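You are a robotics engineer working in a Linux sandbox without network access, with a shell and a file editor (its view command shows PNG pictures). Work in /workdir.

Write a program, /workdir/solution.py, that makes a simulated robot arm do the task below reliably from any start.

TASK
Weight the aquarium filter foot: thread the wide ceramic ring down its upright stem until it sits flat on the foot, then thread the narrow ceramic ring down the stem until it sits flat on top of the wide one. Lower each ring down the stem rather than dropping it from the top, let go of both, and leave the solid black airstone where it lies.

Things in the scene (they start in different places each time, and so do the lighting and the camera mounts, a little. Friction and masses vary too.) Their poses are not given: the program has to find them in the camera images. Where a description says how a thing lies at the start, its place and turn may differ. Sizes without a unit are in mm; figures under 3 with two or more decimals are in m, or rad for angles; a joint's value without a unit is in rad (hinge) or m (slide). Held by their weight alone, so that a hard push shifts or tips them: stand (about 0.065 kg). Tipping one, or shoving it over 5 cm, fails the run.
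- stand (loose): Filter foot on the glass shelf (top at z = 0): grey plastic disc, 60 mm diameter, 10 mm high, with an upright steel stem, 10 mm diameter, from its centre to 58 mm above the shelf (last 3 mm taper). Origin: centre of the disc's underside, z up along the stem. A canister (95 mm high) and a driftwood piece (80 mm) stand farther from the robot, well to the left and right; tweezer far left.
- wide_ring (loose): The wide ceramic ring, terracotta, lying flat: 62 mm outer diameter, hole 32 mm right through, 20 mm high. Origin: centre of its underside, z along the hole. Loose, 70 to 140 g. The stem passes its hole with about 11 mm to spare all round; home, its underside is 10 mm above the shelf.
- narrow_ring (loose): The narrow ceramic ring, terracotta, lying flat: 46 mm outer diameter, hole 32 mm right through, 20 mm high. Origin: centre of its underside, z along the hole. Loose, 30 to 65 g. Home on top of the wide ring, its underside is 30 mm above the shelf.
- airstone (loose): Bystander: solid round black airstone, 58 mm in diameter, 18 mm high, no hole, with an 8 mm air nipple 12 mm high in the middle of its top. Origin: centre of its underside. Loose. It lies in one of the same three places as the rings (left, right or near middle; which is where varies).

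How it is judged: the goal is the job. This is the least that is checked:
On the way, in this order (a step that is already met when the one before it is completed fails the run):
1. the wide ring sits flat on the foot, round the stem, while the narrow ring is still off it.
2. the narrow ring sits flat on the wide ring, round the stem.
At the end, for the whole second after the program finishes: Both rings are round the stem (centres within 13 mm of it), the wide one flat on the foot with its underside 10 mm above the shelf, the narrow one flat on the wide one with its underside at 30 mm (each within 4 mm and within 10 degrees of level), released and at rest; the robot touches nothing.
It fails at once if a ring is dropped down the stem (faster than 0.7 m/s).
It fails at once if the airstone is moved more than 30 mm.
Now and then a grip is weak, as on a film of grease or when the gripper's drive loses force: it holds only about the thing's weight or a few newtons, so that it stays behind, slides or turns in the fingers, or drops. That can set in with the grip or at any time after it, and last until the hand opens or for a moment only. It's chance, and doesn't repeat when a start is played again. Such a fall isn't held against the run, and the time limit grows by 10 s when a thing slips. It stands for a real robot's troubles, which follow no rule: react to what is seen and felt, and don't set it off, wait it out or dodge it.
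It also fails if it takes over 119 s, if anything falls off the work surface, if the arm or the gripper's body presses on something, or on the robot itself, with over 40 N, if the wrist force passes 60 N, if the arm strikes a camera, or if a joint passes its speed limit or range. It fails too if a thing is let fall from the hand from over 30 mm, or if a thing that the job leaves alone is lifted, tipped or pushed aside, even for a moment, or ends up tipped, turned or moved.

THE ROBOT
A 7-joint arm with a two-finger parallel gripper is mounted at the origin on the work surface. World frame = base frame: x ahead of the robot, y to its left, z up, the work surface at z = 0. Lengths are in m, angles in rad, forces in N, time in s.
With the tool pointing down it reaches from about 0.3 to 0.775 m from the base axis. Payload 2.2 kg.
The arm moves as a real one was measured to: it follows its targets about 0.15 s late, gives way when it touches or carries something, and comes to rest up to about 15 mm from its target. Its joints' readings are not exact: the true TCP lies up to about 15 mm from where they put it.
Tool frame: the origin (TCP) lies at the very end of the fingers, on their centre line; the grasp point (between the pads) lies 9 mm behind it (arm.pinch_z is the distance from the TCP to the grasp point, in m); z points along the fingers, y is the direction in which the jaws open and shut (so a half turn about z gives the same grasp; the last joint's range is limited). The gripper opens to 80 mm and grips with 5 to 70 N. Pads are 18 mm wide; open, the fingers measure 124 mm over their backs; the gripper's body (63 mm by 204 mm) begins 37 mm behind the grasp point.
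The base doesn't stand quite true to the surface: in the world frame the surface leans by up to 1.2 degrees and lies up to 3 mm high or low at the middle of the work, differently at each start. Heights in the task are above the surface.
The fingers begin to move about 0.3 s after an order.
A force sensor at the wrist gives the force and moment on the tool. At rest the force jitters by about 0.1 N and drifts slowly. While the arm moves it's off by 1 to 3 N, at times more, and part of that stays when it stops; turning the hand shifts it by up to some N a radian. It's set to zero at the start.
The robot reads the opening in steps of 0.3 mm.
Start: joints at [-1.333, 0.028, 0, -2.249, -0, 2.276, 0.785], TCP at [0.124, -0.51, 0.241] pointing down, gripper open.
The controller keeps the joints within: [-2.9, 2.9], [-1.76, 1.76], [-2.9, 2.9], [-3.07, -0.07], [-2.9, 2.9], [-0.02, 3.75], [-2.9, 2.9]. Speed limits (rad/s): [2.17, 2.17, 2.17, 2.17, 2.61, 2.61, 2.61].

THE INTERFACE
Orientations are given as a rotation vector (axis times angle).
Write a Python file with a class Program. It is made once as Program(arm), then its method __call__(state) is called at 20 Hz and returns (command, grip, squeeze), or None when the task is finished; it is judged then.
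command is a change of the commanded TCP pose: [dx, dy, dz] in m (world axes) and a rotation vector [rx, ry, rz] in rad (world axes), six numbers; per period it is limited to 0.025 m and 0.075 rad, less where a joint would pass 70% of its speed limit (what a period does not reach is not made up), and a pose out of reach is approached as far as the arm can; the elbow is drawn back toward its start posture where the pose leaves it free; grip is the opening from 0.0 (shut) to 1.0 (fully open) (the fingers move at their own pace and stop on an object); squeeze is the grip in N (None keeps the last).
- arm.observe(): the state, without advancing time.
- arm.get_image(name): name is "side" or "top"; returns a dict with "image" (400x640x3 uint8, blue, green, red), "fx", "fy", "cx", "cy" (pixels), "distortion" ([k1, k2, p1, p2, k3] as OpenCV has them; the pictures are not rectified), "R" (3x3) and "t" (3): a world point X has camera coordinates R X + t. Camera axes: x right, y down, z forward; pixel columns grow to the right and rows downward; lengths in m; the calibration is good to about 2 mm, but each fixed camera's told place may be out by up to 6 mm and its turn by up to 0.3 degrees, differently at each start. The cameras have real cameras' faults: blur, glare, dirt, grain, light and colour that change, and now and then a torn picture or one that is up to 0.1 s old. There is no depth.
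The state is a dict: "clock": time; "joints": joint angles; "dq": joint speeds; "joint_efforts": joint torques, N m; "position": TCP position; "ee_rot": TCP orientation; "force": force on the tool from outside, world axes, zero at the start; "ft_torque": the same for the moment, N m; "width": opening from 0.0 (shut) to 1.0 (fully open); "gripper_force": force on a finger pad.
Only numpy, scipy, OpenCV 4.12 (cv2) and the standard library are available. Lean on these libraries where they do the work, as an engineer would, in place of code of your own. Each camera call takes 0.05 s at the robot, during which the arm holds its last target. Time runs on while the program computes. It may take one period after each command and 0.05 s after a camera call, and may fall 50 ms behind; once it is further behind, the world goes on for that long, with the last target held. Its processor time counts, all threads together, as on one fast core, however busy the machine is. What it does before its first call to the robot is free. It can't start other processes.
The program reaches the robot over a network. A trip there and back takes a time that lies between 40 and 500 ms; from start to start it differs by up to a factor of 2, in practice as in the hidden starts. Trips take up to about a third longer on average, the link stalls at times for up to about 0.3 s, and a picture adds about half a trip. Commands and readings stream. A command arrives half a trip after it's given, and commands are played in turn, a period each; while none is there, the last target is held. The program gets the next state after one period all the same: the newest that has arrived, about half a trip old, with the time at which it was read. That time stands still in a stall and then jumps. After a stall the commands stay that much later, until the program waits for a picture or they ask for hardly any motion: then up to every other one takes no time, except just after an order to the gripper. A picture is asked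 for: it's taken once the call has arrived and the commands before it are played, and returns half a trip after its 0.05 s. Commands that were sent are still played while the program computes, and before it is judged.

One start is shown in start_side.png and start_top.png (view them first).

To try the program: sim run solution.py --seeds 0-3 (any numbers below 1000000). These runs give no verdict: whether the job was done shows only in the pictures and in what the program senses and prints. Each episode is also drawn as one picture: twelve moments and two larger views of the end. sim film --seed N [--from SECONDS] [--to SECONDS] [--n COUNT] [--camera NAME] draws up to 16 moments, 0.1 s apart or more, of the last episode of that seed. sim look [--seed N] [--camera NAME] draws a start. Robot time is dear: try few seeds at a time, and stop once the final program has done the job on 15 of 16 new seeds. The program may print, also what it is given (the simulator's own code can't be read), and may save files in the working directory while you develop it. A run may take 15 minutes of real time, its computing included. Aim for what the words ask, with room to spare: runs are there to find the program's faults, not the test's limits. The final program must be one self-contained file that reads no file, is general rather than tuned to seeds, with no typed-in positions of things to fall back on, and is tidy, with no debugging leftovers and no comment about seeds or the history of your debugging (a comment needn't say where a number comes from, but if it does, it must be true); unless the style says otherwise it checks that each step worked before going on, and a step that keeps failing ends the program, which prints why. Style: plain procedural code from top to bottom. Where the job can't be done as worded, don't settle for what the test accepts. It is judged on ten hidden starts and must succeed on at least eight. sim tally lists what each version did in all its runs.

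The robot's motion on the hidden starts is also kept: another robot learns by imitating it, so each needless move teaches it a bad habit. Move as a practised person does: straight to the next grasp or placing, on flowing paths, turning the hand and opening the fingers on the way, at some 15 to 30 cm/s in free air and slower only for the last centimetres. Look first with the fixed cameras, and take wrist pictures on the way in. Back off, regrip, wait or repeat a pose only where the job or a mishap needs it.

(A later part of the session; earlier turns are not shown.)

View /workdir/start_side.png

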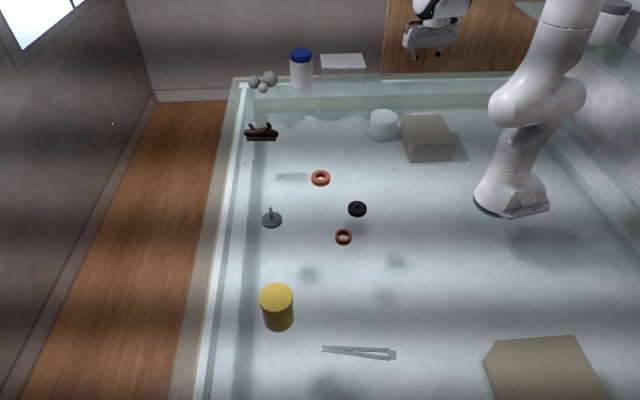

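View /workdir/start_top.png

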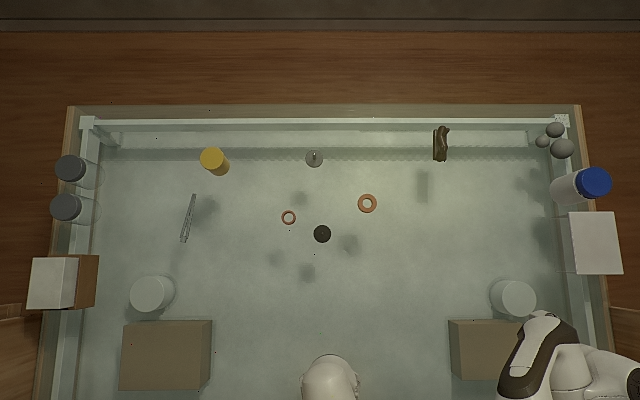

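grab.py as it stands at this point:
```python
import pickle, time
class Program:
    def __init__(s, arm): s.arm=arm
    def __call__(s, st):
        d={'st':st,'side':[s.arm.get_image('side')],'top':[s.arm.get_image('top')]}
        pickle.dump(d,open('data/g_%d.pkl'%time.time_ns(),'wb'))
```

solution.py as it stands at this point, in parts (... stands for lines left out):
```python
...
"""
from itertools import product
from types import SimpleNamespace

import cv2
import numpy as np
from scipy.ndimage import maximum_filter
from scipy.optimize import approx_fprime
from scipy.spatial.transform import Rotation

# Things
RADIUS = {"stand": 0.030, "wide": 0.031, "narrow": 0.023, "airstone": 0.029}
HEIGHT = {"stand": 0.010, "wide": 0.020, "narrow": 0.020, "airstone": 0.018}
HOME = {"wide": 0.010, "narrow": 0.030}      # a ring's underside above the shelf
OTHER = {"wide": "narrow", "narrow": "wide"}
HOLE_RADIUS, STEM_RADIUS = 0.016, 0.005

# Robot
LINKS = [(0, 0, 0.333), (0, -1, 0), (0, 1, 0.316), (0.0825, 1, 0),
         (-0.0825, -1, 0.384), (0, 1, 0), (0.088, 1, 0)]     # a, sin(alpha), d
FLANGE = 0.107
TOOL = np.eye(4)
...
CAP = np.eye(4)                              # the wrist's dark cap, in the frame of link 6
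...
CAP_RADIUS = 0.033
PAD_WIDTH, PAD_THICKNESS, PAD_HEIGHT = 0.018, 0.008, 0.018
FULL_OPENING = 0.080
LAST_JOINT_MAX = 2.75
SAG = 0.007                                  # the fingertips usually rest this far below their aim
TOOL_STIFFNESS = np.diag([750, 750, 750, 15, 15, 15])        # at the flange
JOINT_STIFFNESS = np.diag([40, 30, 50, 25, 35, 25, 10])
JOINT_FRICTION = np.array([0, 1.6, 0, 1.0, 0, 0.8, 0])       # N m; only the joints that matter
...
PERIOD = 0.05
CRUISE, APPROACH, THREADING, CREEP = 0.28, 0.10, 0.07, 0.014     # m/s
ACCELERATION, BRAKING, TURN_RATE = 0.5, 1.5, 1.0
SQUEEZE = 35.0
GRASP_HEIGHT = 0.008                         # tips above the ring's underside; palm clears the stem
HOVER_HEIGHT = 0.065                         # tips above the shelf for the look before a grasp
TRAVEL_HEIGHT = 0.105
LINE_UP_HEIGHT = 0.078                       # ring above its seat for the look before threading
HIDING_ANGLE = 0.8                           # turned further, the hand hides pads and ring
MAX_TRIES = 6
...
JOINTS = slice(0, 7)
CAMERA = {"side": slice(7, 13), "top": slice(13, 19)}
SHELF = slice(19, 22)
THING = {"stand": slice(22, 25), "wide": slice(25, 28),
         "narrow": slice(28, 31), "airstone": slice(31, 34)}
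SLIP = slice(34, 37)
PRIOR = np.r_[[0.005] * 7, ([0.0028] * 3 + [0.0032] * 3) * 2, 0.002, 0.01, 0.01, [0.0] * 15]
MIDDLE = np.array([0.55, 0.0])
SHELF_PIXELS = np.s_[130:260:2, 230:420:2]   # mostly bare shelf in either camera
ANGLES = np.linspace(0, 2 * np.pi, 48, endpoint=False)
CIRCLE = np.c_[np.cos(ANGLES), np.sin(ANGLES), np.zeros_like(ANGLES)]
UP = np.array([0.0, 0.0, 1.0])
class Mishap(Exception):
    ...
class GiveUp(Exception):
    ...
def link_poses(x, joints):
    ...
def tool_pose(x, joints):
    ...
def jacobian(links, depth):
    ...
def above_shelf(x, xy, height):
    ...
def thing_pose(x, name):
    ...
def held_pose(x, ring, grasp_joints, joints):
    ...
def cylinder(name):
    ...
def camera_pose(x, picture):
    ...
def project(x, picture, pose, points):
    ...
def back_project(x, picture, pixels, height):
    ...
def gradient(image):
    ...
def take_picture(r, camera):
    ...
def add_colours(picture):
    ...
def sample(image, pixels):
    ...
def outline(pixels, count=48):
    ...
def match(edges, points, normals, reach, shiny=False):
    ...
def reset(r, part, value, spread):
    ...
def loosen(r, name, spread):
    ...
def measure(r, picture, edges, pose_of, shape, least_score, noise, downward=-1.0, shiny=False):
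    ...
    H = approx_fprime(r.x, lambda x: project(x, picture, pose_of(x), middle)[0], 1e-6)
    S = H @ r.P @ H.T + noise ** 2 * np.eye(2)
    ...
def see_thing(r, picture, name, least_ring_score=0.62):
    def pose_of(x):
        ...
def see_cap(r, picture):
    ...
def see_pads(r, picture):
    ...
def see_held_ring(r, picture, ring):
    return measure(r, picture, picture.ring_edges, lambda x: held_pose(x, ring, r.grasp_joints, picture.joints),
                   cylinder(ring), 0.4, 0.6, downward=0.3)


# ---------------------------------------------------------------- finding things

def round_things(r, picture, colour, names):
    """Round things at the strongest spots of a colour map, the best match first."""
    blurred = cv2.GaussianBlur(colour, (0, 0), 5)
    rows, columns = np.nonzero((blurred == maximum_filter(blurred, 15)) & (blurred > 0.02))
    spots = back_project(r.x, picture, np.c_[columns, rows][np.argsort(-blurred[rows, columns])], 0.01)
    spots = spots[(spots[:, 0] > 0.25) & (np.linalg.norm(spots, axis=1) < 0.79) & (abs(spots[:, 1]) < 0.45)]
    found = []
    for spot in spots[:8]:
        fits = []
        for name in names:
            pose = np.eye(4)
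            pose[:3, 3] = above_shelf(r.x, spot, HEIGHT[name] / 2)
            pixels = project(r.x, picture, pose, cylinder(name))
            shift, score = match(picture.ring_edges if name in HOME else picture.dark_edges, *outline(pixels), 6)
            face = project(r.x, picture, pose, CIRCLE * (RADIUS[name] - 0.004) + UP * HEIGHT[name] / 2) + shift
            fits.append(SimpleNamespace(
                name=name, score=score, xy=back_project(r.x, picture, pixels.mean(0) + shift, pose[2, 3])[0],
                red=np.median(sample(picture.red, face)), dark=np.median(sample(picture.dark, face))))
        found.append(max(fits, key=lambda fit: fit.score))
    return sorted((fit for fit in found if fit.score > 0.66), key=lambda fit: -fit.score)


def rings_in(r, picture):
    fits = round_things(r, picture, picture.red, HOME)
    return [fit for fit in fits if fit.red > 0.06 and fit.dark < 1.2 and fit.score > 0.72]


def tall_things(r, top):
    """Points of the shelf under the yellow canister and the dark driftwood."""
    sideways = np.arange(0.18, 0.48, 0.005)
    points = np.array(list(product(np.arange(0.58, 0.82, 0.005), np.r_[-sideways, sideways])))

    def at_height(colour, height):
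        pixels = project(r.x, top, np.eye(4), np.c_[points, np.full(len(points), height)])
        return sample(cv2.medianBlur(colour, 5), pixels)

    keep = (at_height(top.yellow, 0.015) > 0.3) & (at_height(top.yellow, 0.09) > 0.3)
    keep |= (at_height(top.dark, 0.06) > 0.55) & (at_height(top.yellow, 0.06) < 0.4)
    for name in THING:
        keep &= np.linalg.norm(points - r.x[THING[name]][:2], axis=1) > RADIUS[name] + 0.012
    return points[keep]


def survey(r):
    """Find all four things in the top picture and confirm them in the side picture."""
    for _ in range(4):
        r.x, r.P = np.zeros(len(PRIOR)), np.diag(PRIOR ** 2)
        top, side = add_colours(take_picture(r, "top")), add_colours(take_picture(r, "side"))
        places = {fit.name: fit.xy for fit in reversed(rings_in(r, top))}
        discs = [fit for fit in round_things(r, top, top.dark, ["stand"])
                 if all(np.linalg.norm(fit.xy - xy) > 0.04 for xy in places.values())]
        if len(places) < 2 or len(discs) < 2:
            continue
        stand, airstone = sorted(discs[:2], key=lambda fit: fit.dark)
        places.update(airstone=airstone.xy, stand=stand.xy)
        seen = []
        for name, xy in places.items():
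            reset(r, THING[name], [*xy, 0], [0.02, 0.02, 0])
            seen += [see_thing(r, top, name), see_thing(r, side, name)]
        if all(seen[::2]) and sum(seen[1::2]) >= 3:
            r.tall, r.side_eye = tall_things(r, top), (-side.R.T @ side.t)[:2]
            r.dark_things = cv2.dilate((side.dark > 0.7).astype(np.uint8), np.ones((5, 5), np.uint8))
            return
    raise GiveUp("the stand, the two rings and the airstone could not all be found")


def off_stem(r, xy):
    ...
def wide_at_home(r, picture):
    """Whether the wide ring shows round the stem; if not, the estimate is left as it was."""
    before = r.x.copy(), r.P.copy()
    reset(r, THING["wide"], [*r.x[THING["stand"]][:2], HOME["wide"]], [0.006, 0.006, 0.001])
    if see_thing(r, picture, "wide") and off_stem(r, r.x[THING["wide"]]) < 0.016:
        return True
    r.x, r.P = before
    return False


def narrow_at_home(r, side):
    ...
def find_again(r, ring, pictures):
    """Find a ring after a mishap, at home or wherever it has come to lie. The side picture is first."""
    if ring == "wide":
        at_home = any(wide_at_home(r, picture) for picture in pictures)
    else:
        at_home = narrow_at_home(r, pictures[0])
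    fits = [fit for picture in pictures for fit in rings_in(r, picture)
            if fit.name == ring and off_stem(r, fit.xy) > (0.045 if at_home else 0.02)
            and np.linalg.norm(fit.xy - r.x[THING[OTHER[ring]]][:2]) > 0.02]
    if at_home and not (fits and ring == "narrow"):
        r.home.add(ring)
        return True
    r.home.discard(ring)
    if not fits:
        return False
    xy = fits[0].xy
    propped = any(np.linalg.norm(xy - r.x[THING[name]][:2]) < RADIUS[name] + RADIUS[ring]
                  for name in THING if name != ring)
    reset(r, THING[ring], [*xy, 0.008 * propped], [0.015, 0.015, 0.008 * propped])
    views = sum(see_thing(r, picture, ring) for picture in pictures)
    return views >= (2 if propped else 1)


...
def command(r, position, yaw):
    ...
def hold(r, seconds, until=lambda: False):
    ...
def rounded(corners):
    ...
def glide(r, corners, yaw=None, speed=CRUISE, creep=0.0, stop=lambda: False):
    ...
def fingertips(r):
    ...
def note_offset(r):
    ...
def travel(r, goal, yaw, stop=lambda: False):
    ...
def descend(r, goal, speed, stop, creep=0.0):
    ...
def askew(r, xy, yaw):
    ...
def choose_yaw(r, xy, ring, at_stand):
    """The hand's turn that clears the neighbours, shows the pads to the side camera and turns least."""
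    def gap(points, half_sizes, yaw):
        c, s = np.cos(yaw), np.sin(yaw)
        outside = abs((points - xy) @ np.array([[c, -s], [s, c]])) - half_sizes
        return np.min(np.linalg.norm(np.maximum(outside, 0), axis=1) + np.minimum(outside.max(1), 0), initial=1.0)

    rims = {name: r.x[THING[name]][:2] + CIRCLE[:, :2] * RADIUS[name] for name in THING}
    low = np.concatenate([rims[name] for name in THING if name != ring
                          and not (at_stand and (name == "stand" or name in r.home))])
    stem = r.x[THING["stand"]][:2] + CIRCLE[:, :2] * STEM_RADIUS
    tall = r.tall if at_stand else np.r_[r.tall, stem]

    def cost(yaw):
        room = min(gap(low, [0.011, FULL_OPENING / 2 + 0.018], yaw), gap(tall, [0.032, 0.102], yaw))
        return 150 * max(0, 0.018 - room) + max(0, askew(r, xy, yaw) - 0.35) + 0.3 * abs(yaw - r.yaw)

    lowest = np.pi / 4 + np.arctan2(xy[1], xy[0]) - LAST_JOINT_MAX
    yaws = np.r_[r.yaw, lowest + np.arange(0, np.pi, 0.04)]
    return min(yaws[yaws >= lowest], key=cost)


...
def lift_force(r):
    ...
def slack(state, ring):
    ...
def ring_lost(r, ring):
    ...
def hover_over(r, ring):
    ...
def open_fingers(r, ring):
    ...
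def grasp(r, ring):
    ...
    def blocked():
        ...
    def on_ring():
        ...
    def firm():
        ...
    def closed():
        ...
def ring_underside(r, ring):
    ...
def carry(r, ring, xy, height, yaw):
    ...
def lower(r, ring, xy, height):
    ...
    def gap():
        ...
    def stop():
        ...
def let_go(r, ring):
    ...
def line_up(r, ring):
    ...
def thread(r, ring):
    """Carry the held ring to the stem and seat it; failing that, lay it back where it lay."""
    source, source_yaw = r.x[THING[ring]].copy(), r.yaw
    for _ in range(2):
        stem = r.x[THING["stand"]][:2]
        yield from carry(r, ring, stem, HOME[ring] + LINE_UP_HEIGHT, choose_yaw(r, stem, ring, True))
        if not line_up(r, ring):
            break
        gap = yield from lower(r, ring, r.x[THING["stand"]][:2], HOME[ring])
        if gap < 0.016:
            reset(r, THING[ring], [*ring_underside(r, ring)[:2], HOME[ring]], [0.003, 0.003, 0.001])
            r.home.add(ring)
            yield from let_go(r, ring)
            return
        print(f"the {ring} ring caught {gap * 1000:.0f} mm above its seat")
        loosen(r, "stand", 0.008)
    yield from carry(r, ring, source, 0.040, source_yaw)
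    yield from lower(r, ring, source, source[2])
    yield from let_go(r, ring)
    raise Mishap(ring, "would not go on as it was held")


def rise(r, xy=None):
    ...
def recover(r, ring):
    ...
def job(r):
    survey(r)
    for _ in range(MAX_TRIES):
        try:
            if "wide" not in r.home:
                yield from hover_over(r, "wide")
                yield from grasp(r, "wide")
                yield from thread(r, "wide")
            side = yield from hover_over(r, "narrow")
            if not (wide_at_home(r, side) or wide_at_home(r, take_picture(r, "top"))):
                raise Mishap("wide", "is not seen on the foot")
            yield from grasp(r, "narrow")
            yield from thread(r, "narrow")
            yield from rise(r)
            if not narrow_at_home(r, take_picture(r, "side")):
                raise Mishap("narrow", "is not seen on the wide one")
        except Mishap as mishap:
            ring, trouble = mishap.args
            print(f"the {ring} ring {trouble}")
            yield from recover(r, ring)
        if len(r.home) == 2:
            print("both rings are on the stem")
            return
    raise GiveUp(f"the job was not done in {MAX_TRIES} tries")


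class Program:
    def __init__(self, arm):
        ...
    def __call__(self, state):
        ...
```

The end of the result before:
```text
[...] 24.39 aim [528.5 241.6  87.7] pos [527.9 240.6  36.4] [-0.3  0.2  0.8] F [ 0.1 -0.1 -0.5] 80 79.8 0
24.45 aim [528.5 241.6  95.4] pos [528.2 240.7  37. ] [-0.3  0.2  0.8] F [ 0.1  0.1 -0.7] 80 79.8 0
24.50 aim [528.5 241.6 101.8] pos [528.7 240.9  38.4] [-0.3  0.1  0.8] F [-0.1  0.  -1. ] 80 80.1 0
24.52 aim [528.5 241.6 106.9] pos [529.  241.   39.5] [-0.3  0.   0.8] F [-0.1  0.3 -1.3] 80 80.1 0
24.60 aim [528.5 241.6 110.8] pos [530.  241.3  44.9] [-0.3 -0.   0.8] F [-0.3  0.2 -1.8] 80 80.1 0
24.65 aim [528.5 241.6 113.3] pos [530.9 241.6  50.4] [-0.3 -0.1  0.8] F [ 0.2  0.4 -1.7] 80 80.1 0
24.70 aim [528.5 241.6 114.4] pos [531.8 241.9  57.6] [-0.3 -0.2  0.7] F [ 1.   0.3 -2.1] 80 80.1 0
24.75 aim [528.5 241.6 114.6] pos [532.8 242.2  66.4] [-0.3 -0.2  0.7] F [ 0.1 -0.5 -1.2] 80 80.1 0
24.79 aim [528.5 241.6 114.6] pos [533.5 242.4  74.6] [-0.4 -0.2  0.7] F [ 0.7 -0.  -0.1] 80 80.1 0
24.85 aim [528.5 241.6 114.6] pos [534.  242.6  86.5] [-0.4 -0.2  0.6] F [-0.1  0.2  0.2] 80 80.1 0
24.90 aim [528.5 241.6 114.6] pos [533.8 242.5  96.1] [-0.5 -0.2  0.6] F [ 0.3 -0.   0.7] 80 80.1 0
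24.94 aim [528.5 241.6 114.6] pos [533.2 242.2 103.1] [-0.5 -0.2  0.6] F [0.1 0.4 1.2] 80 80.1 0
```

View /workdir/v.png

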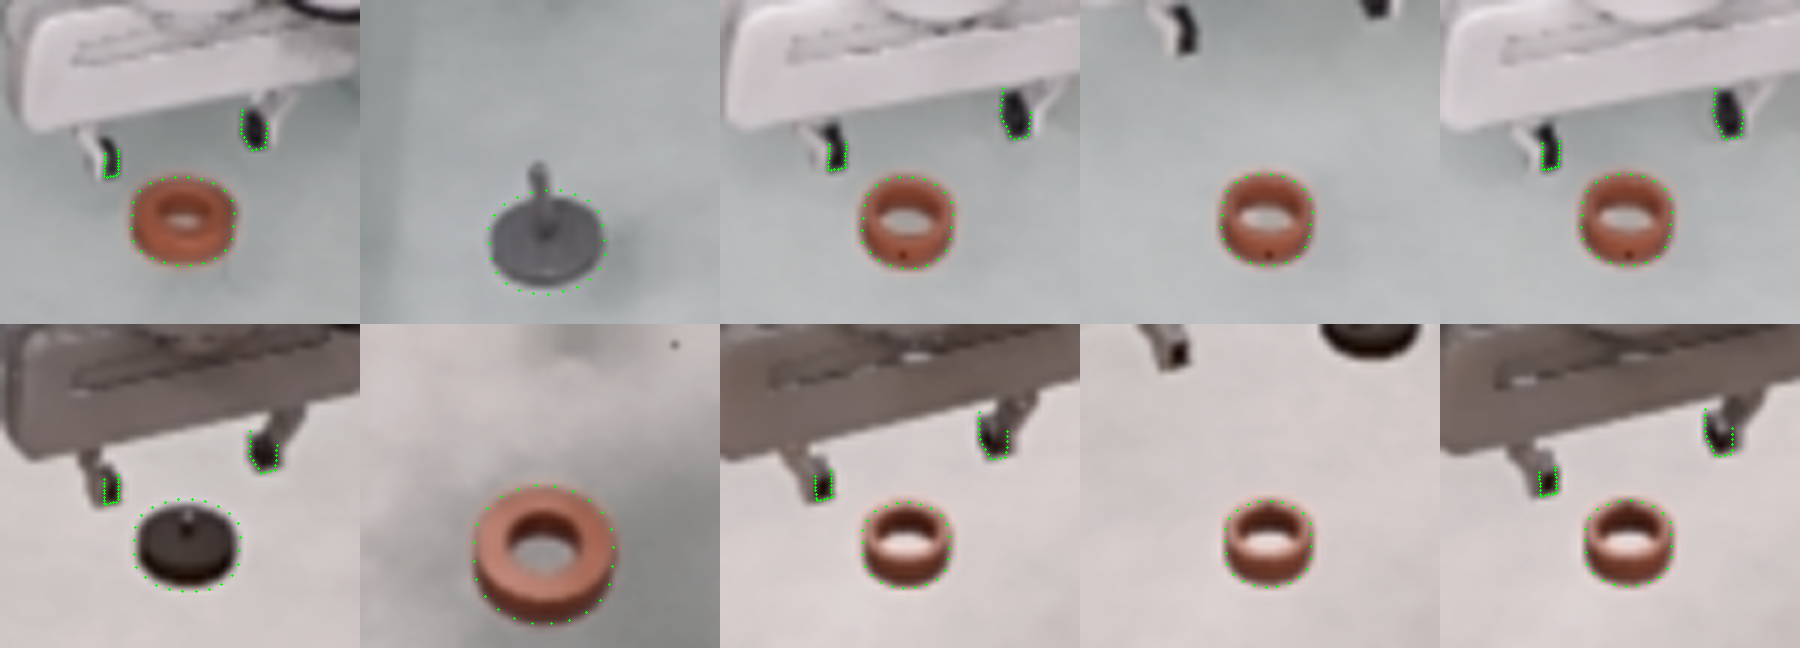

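```bash
cd /workdir; sim run grab.py --seeds 19-50 | tail -1
cat > feat.py <<'E'
import pickle,glob,time,numpy as np,cv2,sys
import solution as S
from solution import *
from types import SimpleNamespace as NS
np.set_printoptions(precision=2,suppress=True,linewidth=200)
rows=[];TT=[]
for k,f in enumerate(sorted(glob.glob('data/g_*.pkl'))):
    d=pickle.load(open(f,'rb')); r=NS(arm=NS(get_image=lambda c:d[c][0],observe=lambda:d['st']),home=set(),x=np.zeros(37))
    top,side=[add_colours(take_picture(r,c)) for c in('top','side')]
    fits=round_things(r,top,abs(top.dark)+2*np.maximum(top.red,0),['wide','narrow','stand'])
    out=[]
    for ft in fits:
        o=[ft.score,ft.name=='narrow']; crops=[]
        for p in(top,side):
            n=ft.name; pose=np.eye(4); pose[:3,3]=np.r_[ft.xy,HEIGHT[n]/2]
            px=project(r.x,p,pose,cylinder(n)); sh,sc=match(p.ring_edges,*outline(px),7,n=='stand')
            face=project(r.x,p,pose,CIRCLE*(RADIUS[n]-.004)+UP*HEIGHT[n]/2)+sh
            o+=[sc,np.median(sample(p.red,face)),np.median(sample(p.dark,face))]
            if p is top:
                pts,nr=outline(project(r.x,p,pose,CIRCLE*.015)+sh); o+=[match(p.ring_edges,pts,-nr,1)[1]]
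            c=(px.mean(0)+sh).astype(int); crops.append(cv2.resize(p.image[c[1]-20:c[1]+16,c[0]-18:c[0]+18],(54,54)))
        out.append((o,np.vstack(crops)))
    rows+=[(k,*o) for o,_ in out]
    if len(out)!=4: print('n',k,len(out))
R=np.array(rows,float); ring=R[:,6]>.5
for nm,m in(('ring',ring),('disc',~ring)):
    print(nm,m.sum()); print('k score narrow | top sc red dark hole | side sc red dark')
    for q in(0,2,50,98,100): print(np.percentile(R[m],q,axis=0))
for k in np.unique(R[:,0]):
    D=R[(R[:,0]==k)&~ring]; D=D[np.argsort(D[:,5])]
    print(int(k),D[:,5],D[:,9],D[:,1], D[:,7])
E
python3 feat.py
```

```text
32 run
n 18 5
n 39 5
ring 96
k score narrow | top sc red dark hole | side sc red dark
[0.   0.77 0.   0.77 0.07 0.19 0.79 0.76 0.09 0.13]
[0.9  0.85 0.   0.85 0.17 0.21 0.85 0.84 0.15 0.22]
[23.5   0.92  0.5   0.92  0.37  0.56  0.92  0.89  0.3   0.39]
[46.1   0.93  1.    0.93  0.49  0.77  0.93  0.91  0.39  0.54]
[47.    0.93  1.    0.93  0.52  0.84  0.93  0.92  0.41  0.59]
disc 98
k score narrow | top sc red dark hole | side sc red dark
[ 0.    0.67  0.    0.67 -0.02  0.2  -0.12  0.48 -0.05  0.06]
[ 0.94  0.71  0.    0.69 -0.02  0.35 -0.03  0.57 -0.02  0.18]
[23.5   0.88  0.    0.89  0.02  0.71  0.12  0.81  0.02  0.53]
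[46.06  0.93  0.06  0.93  0.24  1.44  0.35  0.9   0.08  1.16]
[47.    0.93  1.    0.94  0.32  1.49  0.41  0.91  0.24  1.27]
0 [0.5 1.1] [0.43 0.98] [0.85 0.91] [0.79 0.9 ]
1 [0.53 1.36] [0.51 0.84] [0.86 0.91] [0.81 0.87]
2 [0.59 1.44] [0.47 1.16] [0.87 0.93] [0.8 0.9]
3 [0.76 1.42] [0.66 1.08] [0.88 0.93] [0.87 0.9 ]
4 [0.4  1.17] [0.29 1.14] [0.79 0.92] [0.73 0.91]
5 [0.53 1.03] [0.42 0.85] [0.85 0.9 ] [0.8 0.9]
6 [0.5  1.42] [0.29 1.16] [0.87 0.92] [0.72 0.9 ]
7 [0.55 1.35] [0.4 0.9] [0.87 0.92] [0.72 0.89]
8 [0.39 0.93] [0.28 0.9 ] [0.84 0.9 ] [0.72 0.89]
9 [0.58 1.31] [0.32 0.94] [0.88 0.92] [0.73 0.88]
10 [0.45 1.33] [0.33 0.79] [0.85 0.92] [0.73 0.88]
11 [0.49 1.38] [0.06 0.78] [0.88 0.93] [0.58 0.89]
12 [0.43 1.05] [0.39 1.04] [0.86 0.91] [0.73 0.9 ]
13 [0.62 0.8 ] [0.48 0.67] [0.87 0.9 ] [0.8  0.85]
14 [0.53 1.24] [0.43 0.98] [0.84 0.91] [0.8  0.89]
15 [0.52 1.29] [0.31 0.94] [0.87 0.92] [0.69 0.9 ]
16 [0.5  1.14] [0.31 0.69] [0.87 0.92] [0.68 0.9 ]
17 [0.48 0.85] [0.41 1.1 ] [0.88 0.88] [0.77 0.9 ]
18 [0.51 1.36 1.4 ] [0.38 0.97 0.93] [0.8  0.67 0.91] [0.71 0.5  0.89]
19 [0.53 1.3 ] [0.44 1.23] [0.89 0.93] [0.71 0.9 ]
20 [0.38 0.8 ] [0.33 0.42] [0.87 0.92] [0.76 0.86]
21 [0.48 1.35] [0.32 0.87] [0.86 0.92] [0.67 0.88]
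22 [0.38 1.18] [0.26 1.05] [0.79 0.91] [0.7  0.88]
23 [0.46 1.37] [0.29 0.89] [0.82 0.9 ] [0.77 0.89]
24 [0.43 1.32] [0.31 0.85] [0.87 0.91] [0.73 0.86]
25 [0.35 1.33] [0.34 0.77] [0.86 0.92] [0.7  0.87]
26 [0.47 1.49] [0.27 0.76] [0.83 0.92] [0.74 0.87]
27 [0.56 1.34] [0.19 0.8 ] [0.85 0.92] [0.68 0.87]
28 [0.55 1.43] [0.13 0.37] [0.87 0.92] [0.48 0.79]
29 [0.45 0.71] [0.4  1.09] [0.86 0.89] [0.71 0.9 ]
30 [0.5  1.38] [0.31 0.63] [0.86 0.92] [0.73 0.85]
31 [0.57 1.32] [0.38 0.84] [0.89 0.92] [0.71 0.88]
32 [0.72 1.46] [0.47 1.05] [0.89 0.92] [0.77 0.9 ]
33 [0.47 1.24] [0.4  0.96] [0.86 0.91] [0.75 0.9 ]
34 [0.49 0.84] [0.39 0.54] [0.86 0.92] [0.72 0.85]
35 [0.52 1.34] [0.43 0.7 ] [0.86 0.91] [0.8  0.87]
36 [0.2  0.53] [0.34 0.64] [0.71 0.85] [0.76 0.85]
37 [0.57 1.29] [0.49 1.1 ] [0.86 0.92] [0.8  0.89]
38 [0.28 0.63] [0.38 0.95] [0.72 0.87] [0.74 0.89]
39 [0.39 1.27 1.33] [0.36 0.86 1.27] [0.8  0.92 0.67] [0.66 0.88 0.6 ]
40 [0.46 0.86] [0.37 1.1 ] [0.84 0.91] [0.79 0.9 ]
41 [0.45 1.42] [0.31 0.91] [0.87 0.92] [0.73 0.89]
42 [0.36 1.39] [0.27 0.8 ] [0.85 0.92] [0.68 0.88]
43 [0.49 1.24] [0.35 0.92] [0.87 0.92] [0.77 0.88]
44 [0.35 1.26] [0.31 0.86] [0.84 0.91] [0.71 0.87]
45 [0.45 1.16] [0.35 1.08] [0.87 0.91] [0.69 0.89]
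46 [0.4  1.41] [0.34 1.01] [0.78 0.92] [0.73 0.9 ]
47 [0.52 1.31] [0.25 0.84] [0.87 0.92] [0.7  0.88]
```

```bash
cd /workdir; python3 - <<'E'
s=open('solution.py').read()
def rep(a,b):
    global s
    assert s.count(a)>=1,a
    s=s.replace(a,b)
def between(a,b,new):
    global s
    i=s.index(a); j=s.index(b,i); s=s[:i]+new+s[j:]
rep('import approx_fprime','import approx_fprime, linear_sum_assignment')
between('def round_things','def tall_things','''def spots(r, picture, colour):
    """The places within reach where a colour map has its strongest blobs."""
    blurred = cv2.GaussianBlur(colour, (0, 0), 5)
    rows, columns = np.nonzero(blurred == maximum_filter(blurred, 15))
    places = back_project(r.x, picture, np.c_[columns, rows][np.argsort(-blurred[rows, columns])], 0.01)
    return places[(places[:, 0] > 0.25) & (np.linalg.norm(places, axis=1) < 0.79) & (abs(places[:, 1]) < 0.45)][:8]


def try_as(r, picture, name, xy, underside=0.0):
    """How well a thing fits near a place: its outline, its face's colours, and any hole or stem."""
    pose = np.eye(4)
    pose[:3, 3] = above_shelf(r.x, xy, underside + HEIGHT[name] / 2)
    edges = picture.ring_edges if name in HOME else picture.dark_edges
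    pixels = project(r.x, picture, pose, cylinder(name))
    shift, score = match(edges, *outline(pixels), 7, shiny=name == "stand")

    def circle(radius, height):
        return project(r.x, picture, pose, CIRCLE * radius + UP * (height - HEIGHT[name] / 2)) + shift

    face = circle(RADIUS[name] - 0.004, HEIGHT[name])
    fit = SimpleNamespace(score=score, xy=back_project(r.x, picture, pixels.mean(0) + shift, pose[2, 3])[0],
                          red=np.median(sample(picture.red, face)), dark=np.median(sample(picture.dark, face)))
    if picture.camera == "top":
        points, normals = outline(circle(HOLE_RADIUS - 0.001, HEIGHT[name] / 2))
        fit.hole = match(picture.ring_edges, points, -normals, 0.75)[1]
    elif name == "stand":
        stem = np.r_[circle(STEM_RADIUS, 0.02), circle(STEM_RADIUS, STEM_TOP)]
        fit.stem = match(edges, *outline(stem), 0.75, shiny=True)[1]
    return fit


def identify(r, top, side):
    """Share out the blobs of both pictures among the four things; returns their rough places."""
    places = []
    for picture in (top, side):
        for xy in spots(r, picture, abs(picture.dark) + 2 * np.maximum(picture.red, 0)):
            if all(np.linalg.norm(xy - other) > 0.04 for other in places):
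                places.append(xy)
    likeness, fitted = np.zeros((len(THING), len(places))), {}
    for (i, name), (j, xy) in product(enumerate(THING), enumerate(places)):
        above, beside = try_as(r, top, name, xy), try_as(r, side, name, xy)
        ringlike = 0.5 * above.hole + min(above.red + beside.red, 0.5)
        likeness[i, j] = above.score + beside.score + (ringlike if name in HOME else -ringlike)
        if name == "airstone":
            likeness[i, j] += 0.3 * min(above.dark + beside.dark, 2.2)
        if name == "stand":
            likeness[i, j] += 0.7 * beside.stem
        fitted[name, j] = above.xy if above.score > 0.6 else beside.xy
    chosen = linear_sum_assignment(likeness, maximize=True)[1]
    return {name: fitted[name, j] for name, j in zip(THING, chosen)}


''')
rep('HOLE_RADIUS, STEM_RADIUS = 0.016, 0.005','HOLE_RADIUS, STEM_RADIUS, STEM_TOP = 0.016, 0.005, 0.058')
rep('> RADIUS[name] + 0.012','> RADIUS[name] + 0.035')
between('def survey','    raise GiveUp("the stand','''def survey(r):
    """Find all four things, and the tall things to keep clear of, while the arm is out of the way."""
    for _ in range(4):
        r.x, r.P = np.zeros(len(PRIOR)), np.diag(PRIOR ** 2)
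        top, side = add_colours(take_picture(r, "top")), add_colours(take_picture(r, "side"))
        places = identify(r, top, side)
        views = []
        for name in ("wide", "narrow", "airstone", "stand"):
            reset(r, THING[name], [*places[name], 0], [0.02, 0.02, 0])
            views.append(sum(see_thing(r, picture, name) for picture in (top, side)))
        if sum(views) >= 7:
            r.tall, r.side_eye = tall_things(r, top), (-side.R.T @ side.t)[:2]
            r.dark_things = cv2.dilate((side.dark > 0.7).astype(np.uint8), np.ones((5, 5), np.uint8))
            r.foot_red = {p.camera: try_as(r, p, "stand", places["stand"]).red for p in (top, side)}
            return
''')
rep('''    before = r.x.copy(), r.P.copy()
    reset(r, THING["wide"], [*r.x[THING["stand"]][:2], HOME["wide"]], [0.006, 0.006, 0.001])
''','''    stem = r.x[THING["stand"]][:2]
    if try_as(r, picture, "wide", stem, HOME["wide"]).red < r.foot_red[picture.camera] + 0.08:
        return False
    before = r.x.copy(), r.P.copy()
    reset(r, THING["wide"], [*stem, HOME["wide"]], [0.006, 0.006, 0.001])
''')
rep('wide_at_home(r, side) or wide_at_home(r, take_picture(r, "top"))','wide_at_home(r, add_colours(side)) or wide_at_home(r, add_colours(take_picture(r, "top")))')
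between('    fits = [fit for picture in pictures for fit in rings_in','    if at_home and not','''    known = np.r_[[r.x[THING[name]][:2] for name in THING if name != ring], r.tall]
    fits = [try_as(r, picture, ring, xy) for picture in pictures for xy in spots(r, picture, picture.red)]
    fits = [fit for fit in fits if fit.score > 0.72 and fit.red > 0.08
            and np.linalg.norm(known - fit.xy, axis=1).min() > (0.045 if at_home else 0.02)]
''')
rep('xy = fits[0].xy','xy = max(fits, key=lambda fit: fit.score).xy')
open('solution.py','w').write(s)
E
cat > marg.py <<'E'
import pickle,glob,time,numpy as np,cv2,sys,itertools
import solution as S
from types import SimpleNamespace as NS
np.set_printoptions(precision=2,suppress=True,linewidth=200)
lsa=S.linear_sum_assignment; M={}
def spy(L,maximize):
    a=lsa(L,maximize=True); b=L[a].sum(); m=[]
    for i,j in zip(*a):
        K=L.copy(); K[i,j]=-9; m.append(b-K[lsa(K,maximize=True)].sum())
    M['m']=np.array(m); M['v']=L[a]; return a
S.linear_sum_assignment=spy
T=[];A=[]
for k,f in enumerate(sorted(glob.glob('data/g_*.pkl'))):
    d=pickle.load(open(f,'rb')); n=[0]
    def gi(c): n[0]+=1; return d[c][0]
    r=NS(arm=NS(get_image=gi,observe=lambda:d['st']),home=set())
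    t=time.thread_time(); S.survey(r); t=time.thread_time()-t
    P=[S.add_colours(S.take_picture(r,c)) for c in('side','top')]
    fw=[S.wide_at_home(r,p) for p in P]
    wr=[S.try_as(r,p,'wide',r.x[S.THING['wide']][:2]).red-r.foot_red[p.camera] for p in P]
    x0=r.x.copy(); ok=S.find_again(r,'wide',P[:1]); e=np.linalg.norm((r.x-x0)[S.THING['wide']])*1e3
    S.narrow_at_home=lambda *a:False; ok2=S.find_again(r,'narrow',P[:1]); e2=np.linalg.norm((r.x-x0)[S.THING['narrow']])*1e3
    print(k,n[0]-2,'%.2f'%t,M['m'],M['v'],fw,np.array(wr),ok,ok2,'%.1f %.1f'%(e,e2))
    c=[]
    for nm in S.THING:
        u=S.project(r.x,P[0],S.thing_pose(r.x,nm),np.zeros((1,3)))[0].astype(int); c.append(P[0].image[u[1]-20:u[1]+16,u[0]-18:u[0]+18])
    T.append(cv2.resize(np.vstack(c),None,fx=2,fy=2))
cv2.imwrite('v.png',np.vstack([np.hstack(T[:24]),np.hstack(T[24:48])]))
E
python3 marg.py
```

View /workdir/v.png

```text
0 2 0.29 [0.64 1.17 1.01 0.64] [1.98 2.77 2.66 2.34] [False, False] [0.31 0.38] True True 0.2 0.3
1 2 0.29 [0.67 1.58 1.65 0.67] [2.06 2.77 2.77 2.19] [False, False] [0.34 0.32] True True 0.5 0.2
2 2 0.28 [0.59 2.14 2.04 0.59] [1.88 2.78 2.77 2.27] [False, False] [0.31 0.43] True True 1.1 0.2
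3 2 0.34 [0.54 1.36 1.47 0.54] [1.97 2.79 2.81 2.4 ] [False, False] [0.34 0.4 ] True True 0.3 0.8
4 2 0.32 [0.79 1.48 1.51 0.79] [1.94 2.78 2.76 2.31] [False, False] [0.31 0.34] True True 0.2 0.2
5 2 0.31 [0.6  1.13 1.03 0.6 ] [2.03 2.74 2.74 2.28] [False, False] [0.25 0.38] True True 0.8 0.5
6 2 0.27 [0.42 0.97 1.04 0.42] [1.81 2.81 2.78 2.3 ] [False, False] [0.31 0.47] True True 0.7 0.1
7 2 0.33 [0.61 2.27 2.35 0.61] [2.07 2.77 2.75 2.21] [False, False] [0.33 0.4 ] True True 0.2 0.3
8 2 0.35 [0.63 2.21 2.15 0.63] [1.92 2.76 2.74 2.21] [False, False] [0.31 0.29] True True 0.4 0.6
9 2 0.35 [0.55 2.19 2.24 0.55] [1.88 2.8  2.8  2.34] [False, False] [0.22 0.44] True True 0.8 0.3
10 2 0.34 [0.69 1.   0.96 0.69] [1.98 2.75 2.77 2.27] [False, False] [0.29 0.41] True True 0.2 0.2
11 2 0.35 [1.05 2.2  2.18 1.05] [1.9  2.75 2.76 2.2 ] [False, False] [0.21 0.4 ] True True 0.5 0.5
12 2 0.33 [0.64 2.13 2.19 0.64] [1.95 2.76 2.76 2.2 ] [False, False] [0.3  0.22] True True 0.3 0.6
13 2 0.36 [0.36 2.02 2.32 0.36] [1.97 2.72 2.61 2.06] [False, False] [0.18 0.31] True True 0.1 0.4
14 2 0.35 [0.71 1.53 1.69 0.71] [2.1  2.75 2.76 2.32] [False, False] [0.26 0.32] True True 0.3 0.2
15 2 0.33 [0.58 1.55 1.25 0.58] [1.95 2.77 2.78 2.25] [False, False] [0.3  0.34] True True 0.4 0.3
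16 2 0.31 [0.68 1.11 1.1  0.68] [2.07 2.75 2.76 2.07] [False, False] [0.26 0.37] True True 0.5 0.6
17 2 0.33 [0.51 2.15 2.3  0.51] [1.97 2.75 2.79 2.24] [False, False] [0.26 0.34] True True 0.4 0.2
18 2 0.31 [0.63 1.16 0.97 0.63] [1.94 2.78 2.79 2.15] [False, False] [0.33 0.43] True True 1.0 0.6
19 2 0.31 [0.46 1.33 1.66 0.46] [1.86 2.8  2.79 2.31] [False, False] [0.27 0.43] True True 0.9 0.7
20 2 0.33 [0.72 1.43 1.46 0.72] [1.98 2.78 2.77 1.88] [False, False] [0.3  0.33] True True 0.7 0.2
21 2 0.32 [0.7  1.6  1.69 0.7 ] [2.01 2.79 2.76 2.34] [False, False] [0.35 0.38] True True 0.8 0.5
22 2 0.35 [0.76 1.18 1.2  0.83] [1.97 2.77 2.78 2.19] [False, False] [0.26 0.3 ] True True 1.5 0.1
23 2 0.33 [0.83 1.31 1.06 0.91] [1.93 2.76 2.76 2.35] [False, False] [0.24 0.36] True True 0.3 0.3
24 2 0.34 [0.71 2.19 2.17 0.71] [1.97 2.76 2.77 2.34] [False, False] [0.27 0.39] True True 0.6 0.6
25 2 0.32 [0.77 2.14 2.25 0.77] [2.01 2.77 2.78 2.15] [False, False] [0.28 0.37] True True 0.4 0.4
26 2 0.35 [0.75 2.13 2.19 0.75] [1.9  2.77 2.77 2.28] [False, False] [0.29 0.42] True True 0.2 0.5
27 2 0.30 [0.94 2.14 2.09 0.94] [2.03 2.75 2.71 2.35] [False, False] [0.28 0.37] True True 0.1 0.5
28 2 0.30 [0.54 1.37 1.4  0.54] [1.81 2.66 2.71 2.2 ] [False, False] [0.11 0.42] True True 0.4 0.5
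29 2 0.34 [0.45 1.59 1.67 0.45] [1.93 2.75 2.7  2.22] [False, False] [0.31 0.39] True True 0.2 0.4
30 2 0.30 [0.67 1.56 1.61 0.67] [2.07 2.77 2.76 2.27] [False, False] [0.24 0.41] True True 0.7 0.1
31 2 0.31 [0.68 1.33 1.05 0.68] [2.06 2.78 2.71 2.27] [False, False] [0.27 0.39] True True 0.3 0.2
32 2 0.32 [0.55 1.02 1.13 0.55] [1.94 2.76 2.81 2.38] [False, False] [0.32 0.39] True True 0.4 0.4
33 2 0.30 [0.68 1.64 1.83 0.68] [2.04 2.77 2.73 2.29] [False, False] [0.33 0.33] True True 0.2 0.3
34 2 0.34 [0.63 0.99 0.93 0.63] [1.95 2.76 2.73 1.89] [False, False] [0.32 0.36] True True 0.8 0.2
35 2 0.32 [0.67 1.4  1.38 0.67] [2.06 2.73 2.77 2.26] [False, False] [0.17 0.4 ] True True 0.3 0.5
36 2 0.33 [0.52 1.24 0.88 0.52] [1.89 2.42 2.25 2.02] [False, False] [0.23 0.13] True True 0.4 0.1
37 2 0.30 [0.65 1.31 1.2  0.65] [2.03 2.78 2.78 2.23] [False, False] [0.28 0.38] True True 1.0 0.1
38 2 0.31 [0.56 1.42 1.62 0.56] [1.82 2.68 2.7  2.05] [False, False] [0.35 0.2 ] True True 0.1 0.2
39 2 0.31 [0.81 1.21 0.93 0.81] [1.96 2.77 2.79 2.29] [False, False] [0.36 0.38] True True 0.3 0.7
40 2 0.31 [0.68 2.26 2.26 0.68] [2.03 2.76 2.76 2.28] [False, False] [0.37 0.35] True True 0.2 0.5
41 2 0.33 [0.72 1.02 0.83 0.72] [2.06 2.79 2.78 2.34] [False, False] [0.32 0.43] True True 0.2 0.5
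42 2 0.29 [0.83 1.1  0.92 0.83] [1.97 2.75 2.75 2.31] [False, False] [0.27 0.38] True True 0.3 0.4
43 2 0.29 [0.75 1.44 1.56 0.75] [2.08 2.78 2.8  2.25] [False, False] [0.33 0.49] True True 0.4 0.5
44 2 0.28 [0.83 0.9  1.05 0.83] [2.05 2.72 2.75 2.3 ] [False, False] [0.37 0.3 ] True True 0.4 0.5
45 2 0.31 [0.72 1.16 0.88 0.72] [2.05 2.79 2.78 2.19] [False, False] [0.4  0.35] True True 0.6 0.7
46 2 0.35 [0.71 2.25 2.09 0.71] [1.95 2.77 2.77 2.31] [False, False] [0.32 0.42] True True 0.7 0.3
47 2 0.33 [0.72 1.53 1.81 0.72] [2.01 2.7  2.75 2.32] [False, False] [0.19 0.42] True True 0.8 0.9
```

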